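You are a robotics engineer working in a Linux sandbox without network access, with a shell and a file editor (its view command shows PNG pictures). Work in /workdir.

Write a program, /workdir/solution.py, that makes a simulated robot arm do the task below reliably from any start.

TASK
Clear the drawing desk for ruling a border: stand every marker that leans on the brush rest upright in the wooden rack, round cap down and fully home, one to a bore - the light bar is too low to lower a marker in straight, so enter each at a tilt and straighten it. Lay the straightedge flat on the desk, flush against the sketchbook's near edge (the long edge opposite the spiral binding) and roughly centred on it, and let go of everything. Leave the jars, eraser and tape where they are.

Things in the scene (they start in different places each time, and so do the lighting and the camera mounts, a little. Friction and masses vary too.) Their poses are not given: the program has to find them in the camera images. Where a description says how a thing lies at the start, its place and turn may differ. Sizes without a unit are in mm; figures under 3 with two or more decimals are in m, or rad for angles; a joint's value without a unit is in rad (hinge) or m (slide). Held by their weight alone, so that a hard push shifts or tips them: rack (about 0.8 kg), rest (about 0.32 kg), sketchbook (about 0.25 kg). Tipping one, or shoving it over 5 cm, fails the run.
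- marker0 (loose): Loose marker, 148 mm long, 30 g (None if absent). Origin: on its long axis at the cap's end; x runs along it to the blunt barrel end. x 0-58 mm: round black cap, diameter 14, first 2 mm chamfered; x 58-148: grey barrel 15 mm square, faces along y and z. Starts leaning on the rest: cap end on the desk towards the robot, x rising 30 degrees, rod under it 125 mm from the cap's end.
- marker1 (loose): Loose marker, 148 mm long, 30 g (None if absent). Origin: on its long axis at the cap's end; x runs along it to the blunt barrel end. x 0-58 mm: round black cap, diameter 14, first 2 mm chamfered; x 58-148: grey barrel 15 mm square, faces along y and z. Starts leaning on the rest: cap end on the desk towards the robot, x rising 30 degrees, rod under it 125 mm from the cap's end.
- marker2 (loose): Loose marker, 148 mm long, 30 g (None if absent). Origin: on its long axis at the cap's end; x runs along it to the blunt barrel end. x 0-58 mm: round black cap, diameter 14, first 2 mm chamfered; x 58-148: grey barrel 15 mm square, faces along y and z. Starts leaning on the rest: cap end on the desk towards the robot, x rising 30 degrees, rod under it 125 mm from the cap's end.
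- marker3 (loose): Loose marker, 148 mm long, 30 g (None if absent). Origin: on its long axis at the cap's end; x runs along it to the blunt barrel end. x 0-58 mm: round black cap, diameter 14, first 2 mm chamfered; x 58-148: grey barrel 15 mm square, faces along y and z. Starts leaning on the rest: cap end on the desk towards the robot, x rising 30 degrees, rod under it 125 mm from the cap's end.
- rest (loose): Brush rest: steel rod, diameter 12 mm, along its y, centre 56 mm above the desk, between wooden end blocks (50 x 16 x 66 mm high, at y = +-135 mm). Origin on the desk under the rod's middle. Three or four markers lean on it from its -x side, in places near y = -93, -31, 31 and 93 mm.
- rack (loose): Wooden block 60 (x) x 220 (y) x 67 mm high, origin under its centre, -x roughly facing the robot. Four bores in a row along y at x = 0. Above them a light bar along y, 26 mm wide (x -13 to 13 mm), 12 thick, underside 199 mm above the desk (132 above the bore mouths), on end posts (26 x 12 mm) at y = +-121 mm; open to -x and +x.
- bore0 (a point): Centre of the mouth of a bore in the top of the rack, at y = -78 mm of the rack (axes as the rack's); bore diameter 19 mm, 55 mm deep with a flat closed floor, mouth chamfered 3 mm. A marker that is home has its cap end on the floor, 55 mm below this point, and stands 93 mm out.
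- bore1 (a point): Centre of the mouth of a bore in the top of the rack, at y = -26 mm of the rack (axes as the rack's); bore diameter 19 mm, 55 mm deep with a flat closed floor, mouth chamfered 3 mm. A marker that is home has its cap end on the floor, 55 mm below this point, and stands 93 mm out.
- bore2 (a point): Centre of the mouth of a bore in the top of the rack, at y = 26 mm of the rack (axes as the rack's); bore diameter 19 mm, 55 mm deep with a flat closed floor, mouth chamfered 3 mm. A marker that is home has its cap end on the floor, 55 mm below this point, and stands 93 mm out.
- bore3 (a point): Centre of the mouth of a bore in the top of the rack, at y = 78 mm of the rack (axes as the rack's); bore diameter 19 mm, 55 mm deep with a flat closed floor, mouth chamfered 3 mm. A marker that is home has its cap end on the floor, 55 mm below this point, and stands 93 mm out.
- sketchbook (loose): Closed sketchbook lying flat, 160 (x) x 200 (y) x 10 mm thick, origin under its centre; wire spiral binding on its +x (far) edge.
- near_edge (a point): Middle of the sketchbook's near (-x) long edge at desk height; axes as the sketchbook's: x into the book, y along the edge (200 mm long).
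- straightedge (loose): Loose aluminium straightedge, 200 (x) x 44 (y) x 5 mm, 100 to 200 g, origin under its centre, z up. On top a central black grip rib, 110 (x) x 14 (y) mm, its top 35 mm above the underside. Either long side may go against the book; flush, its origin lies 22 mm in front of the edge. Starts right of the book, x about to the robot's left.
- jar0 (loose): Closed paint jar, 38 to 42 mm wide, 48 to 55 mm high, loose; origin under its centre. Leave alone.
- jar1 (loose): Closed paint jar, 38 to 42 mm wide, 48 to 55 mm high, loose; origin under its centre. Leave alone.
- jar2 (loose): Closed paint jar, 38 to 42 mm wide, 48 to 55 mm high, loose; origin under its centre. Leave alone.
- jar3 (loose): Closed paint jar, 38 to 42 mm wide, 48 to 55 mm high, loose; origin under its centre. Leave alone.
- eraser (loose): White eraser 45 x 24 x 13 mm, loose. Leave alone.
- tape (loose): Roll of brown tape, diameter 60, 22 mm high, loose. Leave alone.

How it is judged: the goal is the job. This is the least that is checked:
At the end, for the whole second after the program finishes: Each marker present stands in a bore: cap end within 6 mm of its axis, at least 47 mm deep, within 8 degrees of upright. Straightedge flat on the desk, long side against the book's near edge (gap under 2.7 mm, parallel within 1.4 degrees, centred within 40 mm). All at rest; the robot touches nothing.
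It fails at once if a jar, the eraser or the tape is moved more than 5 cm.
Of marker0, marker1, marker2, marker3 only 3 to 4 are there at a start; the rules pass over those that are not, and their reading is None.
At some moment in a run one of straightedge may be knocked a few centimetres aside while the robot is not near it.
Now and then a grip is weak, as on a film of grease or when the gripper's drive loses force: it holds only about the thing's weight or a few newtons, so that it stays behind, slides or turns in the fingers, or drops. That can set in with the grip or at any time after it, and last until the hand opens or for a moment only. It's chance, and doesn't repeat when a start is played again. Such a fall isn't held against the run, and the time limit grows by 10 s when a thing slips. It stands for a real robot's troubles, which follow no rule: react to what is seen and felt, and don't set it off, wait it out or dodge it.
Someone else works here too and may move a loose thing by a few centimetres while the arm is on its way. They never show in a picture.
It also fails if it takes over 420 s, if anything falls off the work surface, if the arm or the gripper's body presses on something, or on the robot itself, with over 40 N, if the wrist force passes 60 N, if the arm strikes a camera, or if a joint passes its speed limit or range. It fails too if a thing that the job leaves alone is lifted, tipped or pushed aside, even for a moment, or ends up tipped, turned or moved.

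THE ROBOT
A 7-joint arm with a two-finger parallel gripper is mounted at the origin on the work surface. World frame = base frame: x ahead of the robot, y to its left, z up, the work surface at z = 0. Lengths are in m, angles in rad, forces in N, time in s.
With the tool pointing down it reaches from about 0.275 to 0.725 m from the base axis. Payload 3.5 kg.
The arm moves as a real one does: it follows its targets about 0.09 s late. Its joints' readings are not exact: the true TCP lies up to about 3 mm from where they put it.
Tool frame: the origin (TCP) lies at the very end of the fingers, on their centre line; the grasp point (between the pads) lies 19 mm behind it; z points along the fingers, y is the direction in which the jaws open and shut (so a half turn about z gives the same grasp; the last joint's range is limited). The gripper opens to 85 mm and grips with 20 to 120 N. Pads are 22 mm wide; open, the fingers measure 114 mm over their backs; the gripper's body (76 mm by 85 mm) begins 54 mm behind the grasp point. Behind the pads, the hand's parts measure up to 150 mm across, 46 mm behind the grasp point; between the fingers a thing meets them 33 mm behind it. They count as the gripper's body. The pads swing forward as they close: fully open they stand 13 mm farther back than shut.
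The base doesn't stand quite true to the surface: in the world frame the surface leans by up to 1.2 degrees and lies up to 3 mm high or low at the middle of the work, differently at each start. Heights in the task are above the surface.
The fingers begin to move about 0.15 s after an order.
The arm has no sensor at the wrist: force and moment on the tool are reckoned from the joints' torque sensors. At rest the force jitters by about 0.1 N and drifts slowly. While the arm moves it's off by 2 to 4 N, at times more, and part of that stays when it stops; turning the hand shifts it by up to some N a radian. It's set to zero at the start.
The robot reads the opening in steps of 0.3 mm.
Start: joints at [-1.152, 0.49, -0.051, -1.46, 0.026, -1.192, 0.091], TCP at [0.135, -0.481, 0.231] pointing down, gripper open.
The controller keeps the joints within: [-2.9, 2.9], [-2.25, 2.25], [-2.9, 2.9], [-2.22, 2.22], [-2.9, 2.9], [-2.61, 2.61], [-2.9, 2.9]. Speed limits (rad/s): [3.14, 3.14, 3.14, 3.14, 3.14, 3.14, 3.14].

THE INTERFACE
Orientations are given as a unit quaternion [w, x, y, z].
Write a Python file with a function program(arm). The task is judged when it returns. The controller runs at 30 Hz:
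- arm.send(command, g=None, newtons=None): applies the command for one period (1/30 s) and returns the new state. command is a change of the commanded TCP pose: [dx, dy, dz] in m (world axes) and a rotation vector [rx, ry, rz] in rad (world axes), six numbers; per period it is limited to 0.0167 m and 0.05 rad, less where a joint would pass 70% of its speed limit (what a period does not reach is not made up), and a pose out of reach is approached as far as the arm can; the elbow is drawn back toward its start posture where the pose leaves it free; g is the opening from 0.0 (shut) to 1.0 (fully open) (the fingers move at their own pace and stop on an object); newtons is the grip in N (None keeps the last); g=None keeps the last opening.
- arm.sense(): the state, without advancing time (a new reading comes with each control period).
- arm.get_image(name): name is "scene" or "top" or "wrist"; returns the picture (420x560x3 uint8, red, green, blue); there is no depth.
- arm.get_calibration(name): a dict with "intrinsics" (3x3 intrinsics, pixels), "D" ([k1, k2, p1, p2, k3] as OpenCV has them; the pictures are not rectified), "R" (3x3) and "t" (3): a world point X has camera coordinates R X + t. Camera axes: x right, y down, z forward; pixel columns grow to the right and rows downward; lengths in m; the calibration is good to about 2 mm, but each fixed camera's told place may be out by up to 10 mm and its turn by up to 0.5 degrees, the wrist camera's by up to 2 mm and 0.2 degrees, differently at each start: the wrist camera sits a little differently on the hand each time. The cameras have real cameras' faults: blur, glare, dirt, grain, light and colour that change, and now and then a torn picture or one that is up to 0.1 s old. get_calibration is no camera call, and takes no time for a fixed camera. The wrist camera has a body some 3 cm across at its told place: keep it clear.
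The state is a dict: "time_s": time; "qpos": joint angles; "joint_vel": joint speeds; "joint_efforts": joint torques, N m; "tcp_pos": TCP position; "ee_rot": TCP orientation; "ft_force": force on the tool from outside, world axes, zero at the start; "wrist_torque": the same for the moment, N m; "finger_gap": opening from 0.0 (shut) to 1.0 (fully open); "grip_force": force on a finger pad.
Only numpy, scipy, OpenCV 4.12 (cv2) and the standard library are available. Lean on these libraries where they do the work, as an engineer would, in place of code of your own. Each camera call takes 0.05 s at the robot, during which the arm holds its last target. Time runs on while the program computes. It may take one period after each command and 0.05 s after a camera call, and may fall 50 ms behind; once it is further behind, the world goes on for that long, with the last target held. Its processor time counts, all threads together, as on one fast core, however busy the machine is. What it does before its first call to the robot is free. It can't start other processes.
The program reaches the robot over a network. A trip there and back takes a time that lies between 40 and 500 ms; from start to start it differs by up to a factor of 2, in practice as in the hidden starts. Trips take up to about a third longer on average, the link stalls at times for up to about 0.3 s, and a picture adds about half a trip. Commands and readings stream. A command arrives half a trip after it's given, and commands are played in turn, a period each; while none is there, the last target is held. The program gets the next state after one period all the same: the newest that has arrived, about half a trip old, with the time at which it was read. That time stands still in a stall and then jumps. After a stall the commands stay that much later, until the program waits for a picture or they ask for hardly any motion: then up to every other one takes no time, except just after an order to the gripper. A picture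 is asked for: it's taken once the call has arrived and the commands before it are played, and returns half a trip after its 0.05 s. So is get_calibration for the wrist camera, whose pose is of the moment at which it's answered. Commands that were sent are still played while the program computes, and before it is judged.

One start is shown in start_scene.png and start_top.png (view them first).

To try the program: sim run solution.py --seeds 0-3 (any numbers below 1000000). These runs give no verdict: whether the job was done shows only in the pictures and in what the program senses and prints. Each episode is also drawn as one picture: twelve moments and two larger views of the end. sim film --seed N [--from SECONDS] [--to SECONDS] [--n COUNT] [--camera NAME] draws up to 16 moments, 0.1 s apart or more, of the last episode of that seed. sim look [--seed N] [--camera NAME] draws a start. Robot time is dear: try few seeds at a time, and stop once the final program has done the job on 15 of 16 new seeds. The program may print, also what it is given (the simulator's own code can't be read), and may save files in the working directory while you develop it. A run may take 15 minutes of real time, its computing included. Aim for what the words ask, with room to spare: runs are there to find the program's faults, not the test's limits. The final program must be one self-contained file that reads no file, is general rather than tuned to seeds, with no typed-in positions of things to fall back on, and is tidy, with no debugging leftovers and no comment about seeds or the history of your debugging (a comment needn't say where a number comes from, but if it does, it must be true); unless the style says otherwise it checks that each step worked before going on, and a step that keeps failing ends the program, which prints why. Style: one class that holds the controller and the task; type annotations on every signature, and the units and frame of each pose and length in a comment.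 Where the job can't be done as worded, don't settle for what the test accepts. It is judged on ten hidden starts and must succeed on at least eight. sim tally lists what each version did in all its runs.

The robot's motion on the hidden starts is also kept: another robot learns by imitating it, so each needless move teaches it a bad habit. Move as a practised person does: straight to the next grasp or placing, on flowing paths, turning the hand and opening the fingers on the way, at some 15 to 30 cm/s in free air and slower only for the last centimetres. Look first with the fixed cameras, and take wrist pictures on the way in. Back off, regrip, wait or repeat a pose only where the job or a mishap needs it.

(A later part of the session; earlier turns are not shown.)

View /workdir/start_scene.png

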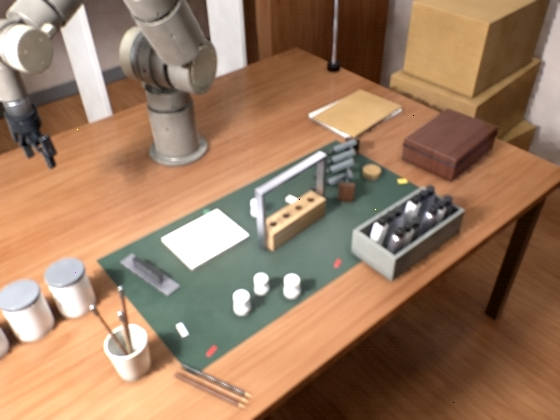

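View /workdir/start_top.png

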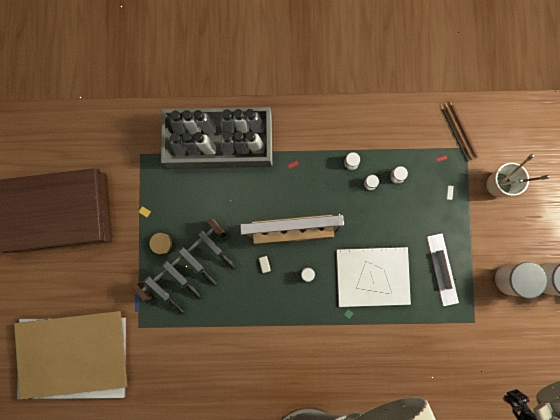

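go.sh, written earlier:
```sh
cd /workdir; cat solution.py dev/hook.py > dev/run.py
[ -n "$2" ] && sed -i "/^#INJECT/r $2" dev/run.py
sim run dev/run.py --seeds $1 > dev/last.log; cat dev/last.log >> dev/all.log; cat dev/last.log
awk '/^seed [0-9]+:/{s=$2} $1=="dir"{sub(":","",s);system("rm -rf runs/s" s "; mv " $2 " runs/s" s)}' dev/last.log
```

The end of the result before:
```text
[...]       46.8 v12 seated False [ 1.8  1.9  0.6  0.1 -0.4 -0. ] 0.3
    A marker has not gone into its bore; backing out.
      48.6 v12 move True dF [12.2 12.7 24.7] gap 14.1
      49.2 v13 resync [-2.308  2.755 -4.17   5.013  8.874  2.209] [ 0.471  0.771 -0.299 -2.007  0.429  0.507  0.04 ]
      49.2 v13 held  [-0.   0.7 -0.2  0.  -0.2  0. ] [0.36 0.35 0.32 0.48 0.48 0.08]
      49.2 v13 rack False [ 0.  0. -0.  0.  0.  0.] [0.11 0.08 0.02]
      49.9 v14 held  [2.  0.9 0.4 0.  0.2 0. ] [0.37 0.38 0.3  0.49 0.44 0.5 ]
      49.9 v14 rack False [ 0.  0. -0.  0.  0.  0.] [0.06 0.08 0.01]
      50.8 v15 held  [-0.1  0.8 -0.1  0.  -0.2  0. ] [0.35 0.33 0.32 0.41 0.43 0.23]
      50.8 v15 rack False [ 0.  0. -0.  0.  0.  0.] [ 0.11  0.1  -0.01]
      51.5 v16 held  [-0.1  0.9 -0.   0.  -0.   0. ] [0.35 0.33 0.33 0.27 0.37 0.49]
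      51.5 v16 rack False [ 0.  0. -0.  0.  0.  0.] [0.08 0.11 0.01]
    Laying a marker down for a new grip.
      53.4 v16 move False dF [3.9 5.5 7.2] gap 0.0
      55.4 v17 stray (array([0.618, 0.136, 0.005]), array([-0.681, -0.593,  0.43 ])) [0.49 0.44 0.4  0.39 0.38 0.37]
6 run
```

```bash
cd /workdir && wc -l solution.py && sed -n 1,420p solution.py
```

```bash
cd /workdir && sed -n 420,760p solution.py
```

```bash
cd /workdir && sed -n 760,1200p solution.py; cat dev/hook.py dev/go.sh dev/show.py dev/ed.py
```

```text
1222 solution.py
"""Stand the markers in the rack and lay the straightedge against the sketchbook.

Things are found by matching the edges of their known shapes, first in the top camera's picture
and again in a wrist picture on the way in. Grasps and insertions are rehearsed on a model of the
arm and the hand, and the first variant that is in reach and clear of everything is carried out.

Conventions: lengths in m, angles in rad, times in s, forces in N, unless a comment says otherwise.
A Pose is a 4x4 matrix from a thing's own frame (as the task defines it) to the world frame, unless
a comment names another frame. The hand's own frame is the tool frame, with its origin at the TCP.
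"""
from __future__ import annotations

import itertools
from types import SimpleNamespace
from typing import Any, Callable, Iterable, Iterator, Sequence

import cv2
import numpy as np
from scipy.ndimage import convolve1d
from scipy.spatial.transform import Rotation

Array = np.ndarray
Pose = np.ndarray
Part = tuple[Pose, Array, bool, int]  # centre in the thing's frame, half sizes (m), round, edge cue
Boxes = tuple[Array, Array]  # centre poses (n, 4, 4) and half sizes (n, 3) in m
Shape = SimpleNamespace  # see make_shape
View = SimpleNamespace  # see make_view
Match = SimpleNamespace  # see refine
Thing = tuple[Shape, Pose]  # a shape and its pose (world)
Plan = SimpleNamespace  # legs to move along, and a margin: 1 or more is ample, 0 or less is impossible
Leg = tuple[Pose, float]  # hand pose to pass (world) and the speed on the way there (m/s)

MM, DEG = 1e-3, np.pi / 180
ANY, LIGHT, DARK, WARM, VAGUE = range(5)  # how a part differs from what is seen behind it


# ---------------------------------------------------------------- geometry

def shift(x: float = 0.0, y: float = 0.0, z: float = 0.0) -> Pose:
    """A translation (m)."""
    pose = np.eye(4)
    pose[:3, 3] = x, y, z
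    return pose


def turn(axis: str, angle: float) -> Pose:
    """A rotation (rad) about the x, y or z axis."""
    i, j = {"x": (1, 2), "y": (2, 0), "z": (0, 1)}[axis]
    pose = np.eye(4)
    pose[i, i] = pose[j, j] = np.cos(angle)
    pose[j, i], pose[i, j] = np.sin(angle), -np.sin(angle)
    return pose


def from_twist(twist: Array) -> Pose:
    """The pose of a translation (m) and a rotation vector (rad)."""
    pose = shift(*twist[:3])
    pose[:3, :3] = cv2.Rodrigues(np.asarray(twist[3:], float))[0]
    return pose


def to_twist(pose: Pose) -> Array:
    """A pose's translation (m) and rotation vector (rad)."""
    return np.r_[pose[:3, 3], Rotation.from_matrix(pose[:3, :3]).as_rotvec()]


def inv(pose: Pose) -> Pose:
    return np.linalg.inv(pose)


def apply(pose: Pose, points: Array | Sequence[float]) -> Array:
    """Points (m) taken from a pose's own frame to the frame that it is given in."""
    return np.asarray(points) @ pose[:3, :3].T + pose[:3, 3]


def unit(vectors: Array) -> Array:
    return vectors / (np.linalg.norm(vectors, axis=-1, keepdims=True) + 1e-12)


def heading(pose: Pose) -> float:
    """Direction (rad) of a pose's x axis about the vertical."""
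    return float(np.arctan2(pose[1, 0], pose[0, 0]))


def join(groups: Iterable[Boxes]) -> Boxes:
    frames, halves = zip((np.zeros((0, 4, 4)), np.zeros((0, 3))), *groups)
    return np.concatenate(frames), np.concatenate(halves)


def in_boxes(boxes: Boxes, points: Array) -> Array:
    """Points (n, 3) in the frame of each box: (boxes, n, 3), m."""
    return (points[None] - boxes[0][:, None, :3, 3]) @ boxes[0][:, :3, :3]


def distance(boxes: Boxes, points: Array) -> float:
    """Least distance (m, negative inside) of any point from any box; both in one frame."""
    over = np.abs(in_boxes(boxes, points)) - boxes[1][:, None]
    outside = np.linalg.norm(np.maximum(over, 0), axis=-1)
    return float(np.min(outside + np.minimum(over.max(axis=-1), 0), initial=1.0))


def hidden(boxes: Boxes, eye: Array, points: Array) -> Array:
    """Whether each box lies between the eye and each point (m, all in one frame): (boxes, n)."""
    start = in_boxes(boxes, eye[None])
    ray = in_boxes(boxes, points) - start + 1e-12
    half = boxes[1][:, None] - 0.3 * MM
    near, far = (-half - start) / ray, (half - start) / ray
    enter, leave = np.minimum(near, far).max(axis=-1), np.maximum(near, far).min(axis=-1)
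    return (enter < leave) & (enter < 1) & (leave > 0)


# ---------------------------------------------------------------- shapes

def block(x: tuple[float, float], y: tuple[float, float], z: tuple[float, float],
          cue: int = ANY) -> Part:
    """A box between the given bounds (mm, the thing's frame)."""
    low, high = np.array([x, y, z]).T * MM
    return shift(*(low + high) / 2), np.abs(high - low) / 2, False, cue


def rod(start: Sequence[float], end: Sequence[float], radius: float, cue: int = ANY) -> Part:
    """A cylinder between two points (mm, the thing's frame); its own x is its axis."""
    a, b = np.array(start) * MM, np.array(end) * MM
    frame = shift(*(a + b) / 2)
    frame[:3, :3] = Rotation.align_vectors([b - a], [[1, 0, 0]])[0].as_matrix()
    return frame, np.array([np.linalg.norm(b - a) / 2, radius * MM, radius * MM]), True, cue


def part_edges(half: Array, is_round: bool) -> Iterator[tuple]:
    """Samples of a part's edges in its own frame (m): point, tangent (as long as the sample), the two
    faces' normals and an offset: a cylinder's signed radius on its sides, 0 on a sharp edge."""
    axes = np.eye(3)
    for i in range(1 if is_round else 3):
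        count = int(np.clip(half[i] / MM, 6, 40))
        u, v, tangent = axes[i - 1], axes[i - 2], axes[i] * 2 * half[i] / count
        for along, a in itertools.product((np.arange(count) + 1) / (count + 1) * 2 - 1, (-1, 1)):
            middle = axes[i] * half[i] * along
            if is_round:
                yield middle, tangent, u, -u, a * half[1]
            else:
                for b in (-1, 1):
                    yield middle + (a * u + b * v) * half, tangent, a * u, b * v, 0.0
    if is_round:
        for end, angle in itertools.product((-axes[0], axes[0]), np.arange(16) * np.pi / 8):
            radial = np.array([0, np.cos(angle), np.sin(angle)])
            yield (end + radial) * half, np.cross(end, radial) * half[1] * np.pi / 8, end, radial, 0.0


def make_shape(parts: Sequence[Part]) -> Shape:
    """A thing's boxes and edge samples in its own frame (m)."""
    rows = [(apply(frame, point), *(frame[:3, :3] @ v for v in vectors), offset, index, cue)
            for index, (frame, half, is_round, cue) in enumerate(parts)
            for point, *vectors, offset in part_edges(half, is_round)]
    names = "points", "tangents", "face_a", "face_b", "offsets", "owners", "cues"
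    return SimpleNamespace(frames=np.array([p[0] for p in parts]), halves=np.array([p[1] for p in parts]),
                           **{name: np.array(column) for name, column in zip(names, zip(*rows))})


def boxes_of(shape: Shape, pose: Pose) -> Boxes:
    return pose @ shape.frames, shape.halves


def hand_boxes(gap: float) -> Boxes:
    """The gripper's links, its body and the wrist camera in the tool frame, at an opening (m)."""
    pad = gap / MM / 2  # mm from the centre line, like all figures here
    back = 57.5 - np.sqrt(57.5 ** 2 - (pad - 5.7) ** 2)  # the pads' swing on their inner links
    parts = [block((-38, 38), (-42.5, 42.5), (-170, -73)), block((-45, 45), (-45, 45), (-300, -170)),
             block((63, 97), (-32, 2), (-163, -127))]
    for side in (-1, 1):
        parts.append(block((-11, 11), (side * pad, side * (pad + 8)), (-20 - back, -back)))
        parts.append(block((-11, 11), (side * pad, side * (pad + 14.5)), (-40 - back, -18 - back)))
        for start, end, width in (((pad + 10, -36 - back), (pad + 26, -51 - back), 12),
                                  ((pad + 26, -51 - back), (60, -93 - back), 11),
                                  ((pad + 7.5, -44 - back), (13, -102), 19.5)):
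            a, b = np.array([start, end]) * [side, 1] * MM
            frame = shift(0, *(a + b) / 2) @ turn("x", np.arctan2(*(b - a)[::-1]))
            parts.append((frame, np.array([width * MM, np.linalg.norm(b - a) / 2 + 5 * MM, 6.5 * MM]),
                          False, ANY))
    return np.array([p[0] for p in parts]), np.array([p[1] for p in parts])


# The barrel's corners are rounded and it begins with a dark collar; the light bar's edges are rounded too.
MARKER = make_shape([rod((0.7, 0, 0), (58, 0, 0), 7), block((58, 64), (-7.3, 7.3), (-7.3, 7.3)),
                     block((64, 147.9), (-7.3, 7.3), (-7.3, 7.3))])
REST_ENDS = [block((-25, 25), (127, 143), (0, 66), WARM), block((-25, 25), (-143, -127), (0, 66), WARM)]
REST = make_shape([rod((0, -127, 56), (0, 127, 56), 6), *REST_ENDS])
REST_TOP = make_shape([rod((0, -127, 56), (0, 127, 56), 6, LIGHT), *REST_ENDS])
RACK = make_shape([block((-30, 30), (-110, 110), (0, 67), WARM), block((-13, 13), (-127, 127), (199, 211), VAGUE),
                   block((-13, 13), (115, 127), (0, 199)), block((-13, 13), (-127, -115), (0, 199))])
RACK_TOP = make_shape([block((-30, 30), (-110, 110), (66, 67), LIGHT),
                       block((-13, 13), (-127, 127), (210, 211), LIGHT)])
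BOOK = make_shape([block((-80, 80), (-100, 100), (0, 10), LIGHT)])
RULE = make_shape([block((-100, 100), (-22, 22), (0, 5)), block((-55, 55), (-7, 7), (5, 34), VAGUE),
                   block((-55, 55), (-7, 7), (34, 35), DARK)])
RULE_TOP = make_shape([block((-100, 100), (-22, 22), (4, 5), LIGHT), block((-55, 55), (-7, 7), (34, 35), DARK)])
JAR = make_shape([rod((0, 0, 0), (0, 0, 52), 20, VAGUE), rod((0, 0, 52), (0, 0, 53), 20, LIGHT)])
TAPE = make_shape([rod((0, 0, 0), (0, 0, 22), 30, WARM)])
ERASER = make_shape([block((-22.5, 22.5), (-12, 12), (0, 13), LIGHT)])
NO_BOXES = join([])


# ---------------------------------------------------------------- vision

ON_DESK = 10, 10, 3, 0.5, 0.5, 5  # spread (mm, degrees) of a thing that stands on the desk
FIXED_HEIGHT = 10, 10, 0.2, 0.1, 0.1, 5  # the same where the picture says little about its height


def camera_pose(calibration: dict) -> Pose:
    """A camera's pose, world."""
    extrinsics = shift(*calibration["t"])
    extrinsics[:3, :3] = calibration["R"]
    return inv(extrinsics)


def make_view(image: Array, calibration: dict, camera: Pose, screen: Boxes) -> View:
    """A rectified picture taken from the pose `camera`, with `screen` (world) in the way."""
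    matrix = calibration["intrinsics"]
    rectified = cv2.undistort(cv2.medianBlur(image, 3), matrix, calibration["D"]).astype(np.float32)
    smooth = cv2.GaussianBlur(rectified, (0, 0), 0.7)
    noise = np.median(np.linalg.norm(smooth[::4, 2::4] - smooth[::4, ::4], axis=-1)) / 2  # grey levels / px
    return SimpleNamespace(image=smooth, noise=float(noise), matrix=matrix @ inv(camera)[:3], eye=camera[:3, 3],
                           focal=matrix[0, 0], screen=screen, fields={})


def project(view: View, points: Array) -> Array:
    """Pixels (column + row * 1j) of world points (m)."""
    rays = apply(view.matrix, points)
    return (rays[..., 0] + 1j * rays[..., 1]) / np.maximum(rays[..., 2], 1e-3)


def outline(view: View, shape: Shape, pose: Pose, screen: Boxes | None, count: int = 240) -> SimpleNamespace:
    """`count` samples of the edges that face the camera: points (m, the thing's frame), pixels, outward
    normals in the picture and cues. Given a screen (world), only of what is in plain sight."""
    eye = apply(inv(pose), view.eye)
    sight = eye - shape.points
    front_a, front_b = (sight * shape.face_a).sum(1) > 0, (sight * shape.face_b).sum(1) > 0
    index = np.flatnonzero((front_a | front_b) & (shape.cues != VAGUE))
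    crease, tangents = (front_a & front_b)[index], shape.tangents[index]
    across = unit(np.cross(tangents, sight[index])) * shape.offsets[index, None]
    points = shape.points[index] + across
    pixels = project(view, apply(pose, points))
    normals = 1j * (project(view, apply(pose, points + tangents)) - pixels) + 1e-9
    outward = project(view, apply(pose, points + MM * unit((shape.face_a + shape.face_b)[index] + across))) - pixels
    weights = np.abs(normals) * np.where(crease, 0.4, 1)
    normals *= np.where((normals * outward.conj()).real < 0, -1, 1) / np.abs(normals)
    own = hidden((shape.frames, shape.halves), eye, points)
    own[shape.owners[index], np.arange(len(index))] = False
    weights[own.any(axis=0)] = 0
    total = weights.sum()
    if screen is not None:
        rows, columns = view.image.shape[:2]
        weights *= (pixels.real > 5) & (pixels.real < columns - 6) & (pixels.imag > 5) & (pixels.imag < rows - 6)
        weights[hidden(join([view.screen, screen]), view.eye, apply(pose, points)).any(axis=0)] = 0
    share = weights.sum() / (total + 1e-9)
    ends = (normals ** 2 * np.sum(weights * normals ** 2).conj()).real < 0  # across the prevailing direction
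    weights[ends] *= np.clip(0.4 * weights[~ends].sum() / (weights[ends].sum() + 1e-9), 1, 4)
    run = np.cumsum(weights)
    pick = np.searchsorted(run, (np.arange(count) + 0.5) / count * run[-1])
    return SimpleNamespace(points=points[pick], pixels=pixels[pick], normals=normals[pick], share=share,
                           cues=np.where(crease, ANY, shape.cues[index])[pick])


def edge_fields(view: View, blur: float) -> Array:
    """For each cue, a picture of edge directions (complex, size up to 1) at a blur in pixels.
    The field for ANY holds doubled angles, so that an edge's sign does not count."""
    if blur not in view.fields:
        smooth = cv2.GaussianBlur(view.image, (0, 0), blur)
        mix = np.float32([[0.33, 0.34, 0.33], [1.0, -0.7, -0.3]])  # brightness, warmth
        light, warm = (cv2.merge([cv2.Sobel(c, -1, 1, 0), cv2.Sobel(c, -1, 0, 1)]).view(np.complex64)[..., 0]
                       for c in cv2.split(cv2.transform(smooth, mix)))
        light, warm = (g / (3 * np.median(np.abs(g[::4, ::4])) + 3) for g in (light, warm))
        power_light, power_warm = np.abs(light) ** 2, np.abs(warm) ** 2
        fields = np.empty((4, *light.shape), np.complex64)
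        fields[ANY] = (light * light + warm * warm) / (power_light + power_warm + 1)
        fields[DARK] = light / np.sqrt(power_light + 1)
        fields[LIGHT] = -fields[DARK]
        fields[WARM] = -warm / np.sqrt(power_warm + 1)
        fields[:, [0, -1]] = fields[:, :, [0, -1]] = 0
        view.fields[blur] = fields
    return view.fields[blur]


def agreement(fields: Array, cues: Array, normals: Array, column: Array, row: Array) -> Array:
    """How well (-1 to 1) the picture's edges at the given pixels agree with the expected ones."""
    _, rows, columns = fields.shape
    column = np.clip(column + 0.5, 0, columns - 1).astype(np.int32)
    row = np.clip(row + 0.5, 0, rows - 1).astype(np.int32)
    wanted = np.where(cues == ANY, normals ** 2, normals).conj().astype(np.complex64)
    return (fields.take((cues.astype(np.int32) * rows + row) * columns + column) * wanted).real


def search(view: View, shape: Shape, poses: Sequence[Pose], offsets: Array, step: float,
           keep: int, screen: Boxes | None = None, apart: float = 15 * MM) -> list[Pose]:
    """The best of all `poses` moved by all `offsets` (m, world, on a grid of `step`) that lie
    `apart` (m) from each other or point another way."""
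    pixel = np.linalg.norm(poses[0][:3, 3] + offsets.mean(axis=0) - view.eye) / view.focal  # m
    fields = edge_fields(view, float(np.clip(round(0.35 * step / pixel), 1, 3)))
    moved = (offsets @ view.matrix[:, :3].T).astype(np.float32)
    scores = np.empty((len(poses), len(offsets)))
    for k, pose in enumerate(poses):
        seen = outline(view, shape, shift(*offsets.mean(axis=0)) @ pose, screen, 80)
        rays = apply(view.matrix, apply(pose, seen.points)).astype(np.float32)
        scale = 1 / np.maximum(moved[:, 2:] + rays[:, 2], np.float32(1e-3))
        column, row = (moved[:, :1] + rays[:, 0]) * scale, (moved[:, 1:2] + rays[:, 1]) * scale
        scores[k] = agreement(fields, seen.cues, seen.normals, column, row).mean(axis=1)
    best: list[Pose] = []
    for _ in range(keep):
        k, index = np.unravel_index(scores.argmax(), scores.shape)
        best.append(shift(*offsets[index]) @ poses[k])
        alike = np.array(poses)[:, :3, 0] @ poses[k][:3, 0] > np.cos(20 * DEG)
        scores[np.ix_(alike, np.linalg.norm(offsets - offsets[index], axis=1) < apart)] = -1
    return best


def edge_offsets(view: View, seen: SimpleNamespace, reach: float) -> tuple[Array, Array]:
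    """For each sample, how far (px) along its normal the picture's edge lies, and a weight (0 to 1)."""
    steps = np.arange(-reach - 1, reach + 1.01, 0.5)
    profile = 0
    for beside in (-1.5j, 0, 1.5j):
        at = seen.pixels[:, None] + seen.normals[:, None] * (steps + beside)
        profile = profile + cv2.remap(view.image, at.real.astype(np.float32), at.imag.astype(np.float32),
                                      cv2.INTER_LINEAR, borderMode=cv2.BORDER_REPLICATE) / 3
    slope, steps = profile[:, 2:] - profile[:, :-2], steps[1:-1]
    light = slope.mean(axis=-1)
    strength = np.sqrt(3 * light ** 2 + 3 * ((slope - light[..., None]) ** 2).sum(axis=-1))
    before, middle, after = strength[:, :-2], strength[:, 1:-1], strength[:, 2:]
    sign = np.select([seen.cues == LIGHT, seen.cues == DARK], [-1, 1], 0)[:, None]
    peaks = (middle >= before) & (middle > after) & (sign * light[:, 1:-1] >= 0)
    merit = peaks * np.sqrt(middle) * np.exp(-0.5 * (steps[1:-1] / (0.7 * reach)) ** 2)
    best = np.arange(len(merit)), merit.argmax(axis=1)
    fraction = 0.5 * (before[best] - after[best]) / np.minimum(before[best] - 2 * middle[best] + after[best], -1e-6)
    power = (middle[best] * peaks[best]) ** 2
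    return steps[1:-1][best[1]] + 0.5 * np.clip(fraction, -1, 1), power / (power + (2 * view.noise + 1) ** 2)


def refine(view: View, shape: Shape, prior: Pose, spread: Sequence[float], screen: Boxes = NO_BOXES,
           reaches: Sequence[float] = (6, 4, 3, 2, 2), start: Pose | None = None) -> Match:
    """Fit a shape to the picture's edges, from `start` if given. `spread` is how far the pose may lie
    from `prior`: along its axes in mm, about them in degrees. `reaches` are the search widths (px).
    Returns the pose, the share of the visible outline that fits and the share that is visible."""
    stiffness = np.diag(1 / (np.array(spread) * np.repeat([MM, DEG], 3)) ** 2)
    pose = prior if start is None else start
    for reach in reaches:
        seen = outline(view, shape, pose, screen)
        if seen.share < 0.05:
            return SimpleNamespace(pose=pose, quality=0.0, share=0.0)
        offsets, weights = edge_offsets(view, seen, reach)
        weights *= min(1.0, len(np.unique(np.round(seen.pixels / 6))) / len(weights))  # neighbours err alike
        rays = apply(view.matrix, apply(pose, seen.points))
        n = seen.normals
        slope = np.c_[n.real, n.imag, -(n * seen.pixels.conj()).real] / rays[:, 2:] @ view.matrix[:, :3] @ pose[:3, :3]
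        jacobian = np.c_[slope, np.cross(seen.points, slope)]
        change, strayed = np.zeros(6), to_twist(inv(prior) @ pose)
        for width in (reach, reach / 2, reach / 3, reach / 3):
            robust = weights / (1 + ((offsets - jacobian @ change) / width) ** 2) ** 2
            change = np.linalg.solve(jacobian.T * robust @ jacobian + stiffness,
                                     jacobian.T * robust @ offsets - stiffness @ strayed)
        pose = pose @ from_twist(change)
    pixels = project(view, apply(pose, seen.points))
    fits = agreement(edge_fields(view, 1.0), seen.cues, seen.normals, pixels.real, pixels.imag)
    fits = np.minimum(fits, fits * np.exp(-0.5 * (offsets - jacobian @ change) ** 2))
    return SimpleNamespace(pose=pose, quality=float(fits.mean()), share=seen.share)


def grid(radius: float, step: float) -> Array:
    """Points (x, y, 0) in m, `step` apart, that fill a disc about the origin."""
    ticks = np.arange(-(radius // step), radius // step + 1) * step
    points = np.stack([*np.meshgrid(ticks, ticks), np.zeros((len(ticks),) * 2)], axis=-1).reshape(-1, 3)
    return points[np.linalg.norm(points, axis=1) <= radius]


def placed(shape: Shape, pose: Pose) -> Shape:
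    """A shape re-expressed in the frame in which it has the given pose."""
    turned = {name: getattr(shape, name) @ pose[:3, :3].T for name in ("tangents", "face_a", "face_b")}
    return SimpleNamespace(**{**vars(shape), **turned, "frames": pose @ shape.frames,
                              "points": apply(pose, shape.points)})


def locate(view: View, shape: Shape, near: Pose, radius: float, swing: float, spread: Sequence[float],
           screen: Boxes = NO_BOXES) -> Match:
    """Find a thing on the desk within `radius` (m) and `swing` (rad) of the pose `near`."""
    def nearby(pose: Pose, reach: float, step: float, angle: float, angle_step: float, keep: int) -> list[Pose]:
        turns = np.linspace(-angle, angle, 2 * round(angle / angle_step) + 1)
        return search(view, shape, [pose @ turn("z", a) for a in turns], grid(reach, step) @ near[:3, :3].T,
                      step, keep, screen)

    rough = nearby(near, radius, 4 * MM, swing, 2.5 * DEG, 2)
    fine = [nearby(pose, 7 * MM, 1.5 * MM, 3 * DEG, DEG, 1)[0] for pose in rough]
    return best_of(refine(view, shape, pose, spread, screen, (5, 4, 3, 2, 2)) for pose in fine + [near])


def best_of(matches: Iterable[Match]) -> Match:
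    return max(matches, key=lambda match: match.quality)


def distinct(matches: Iterable[Match], apart: float) -> list[Match]:
    """The matches, best first, without those within `apart` (m) of a better one."""
    kept: list[Match] = []
    for match in sorted(matches, key=lambda m: -m.quality):
        if all(np.linalg.norm(match.pose[:3, 3] - other.pose[:3, 3]) > apart for other in kept):
            kept.append(match)
    return kept


def seen_from_top(view: View, shape: Shape, swing: float, keep: int, left: float = 0.6) -> list[Match]:
    """Likely poses, best first, of a thing before the robot, up to y = `left` (m, world), that heads within
    `swing` (rad) of straight ahead. Three bands of the desk, seen at different slants, give `keep` each."""
    area = grid(0.87, 6 * MM)
    area = area[(area[:, 1] > -0.58) & (area[:, 1] < left)]
    poses = [turn("z", a) for a in np.arange(-swing, swing + DEG, 4 * DEG)]
    bands = [area[(area[:, 0] >= x) & (area[:, 0] < x + 0.16)] for x in (0.33, 0.49, 0.65)]
    return distinct((refine(view, shape, pose, FIXED_HEIGHT, reaches=(4, 2, 2))
                     for band in bands for pose in search(view, shape, poses, band, 6 * MM, keep)), 15 * MM)


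# ---------------------------------------------------------------- motion

PERIOD = 1 / 30
FAST, MEDIUM, SLOW = 0.27, 0.12, 0.06  # m/s: in free air, close to things, in contact
TURN_RATES = np.array([0.8, 0.8, 1.3])  # rad/s about the world's axes in free air
```

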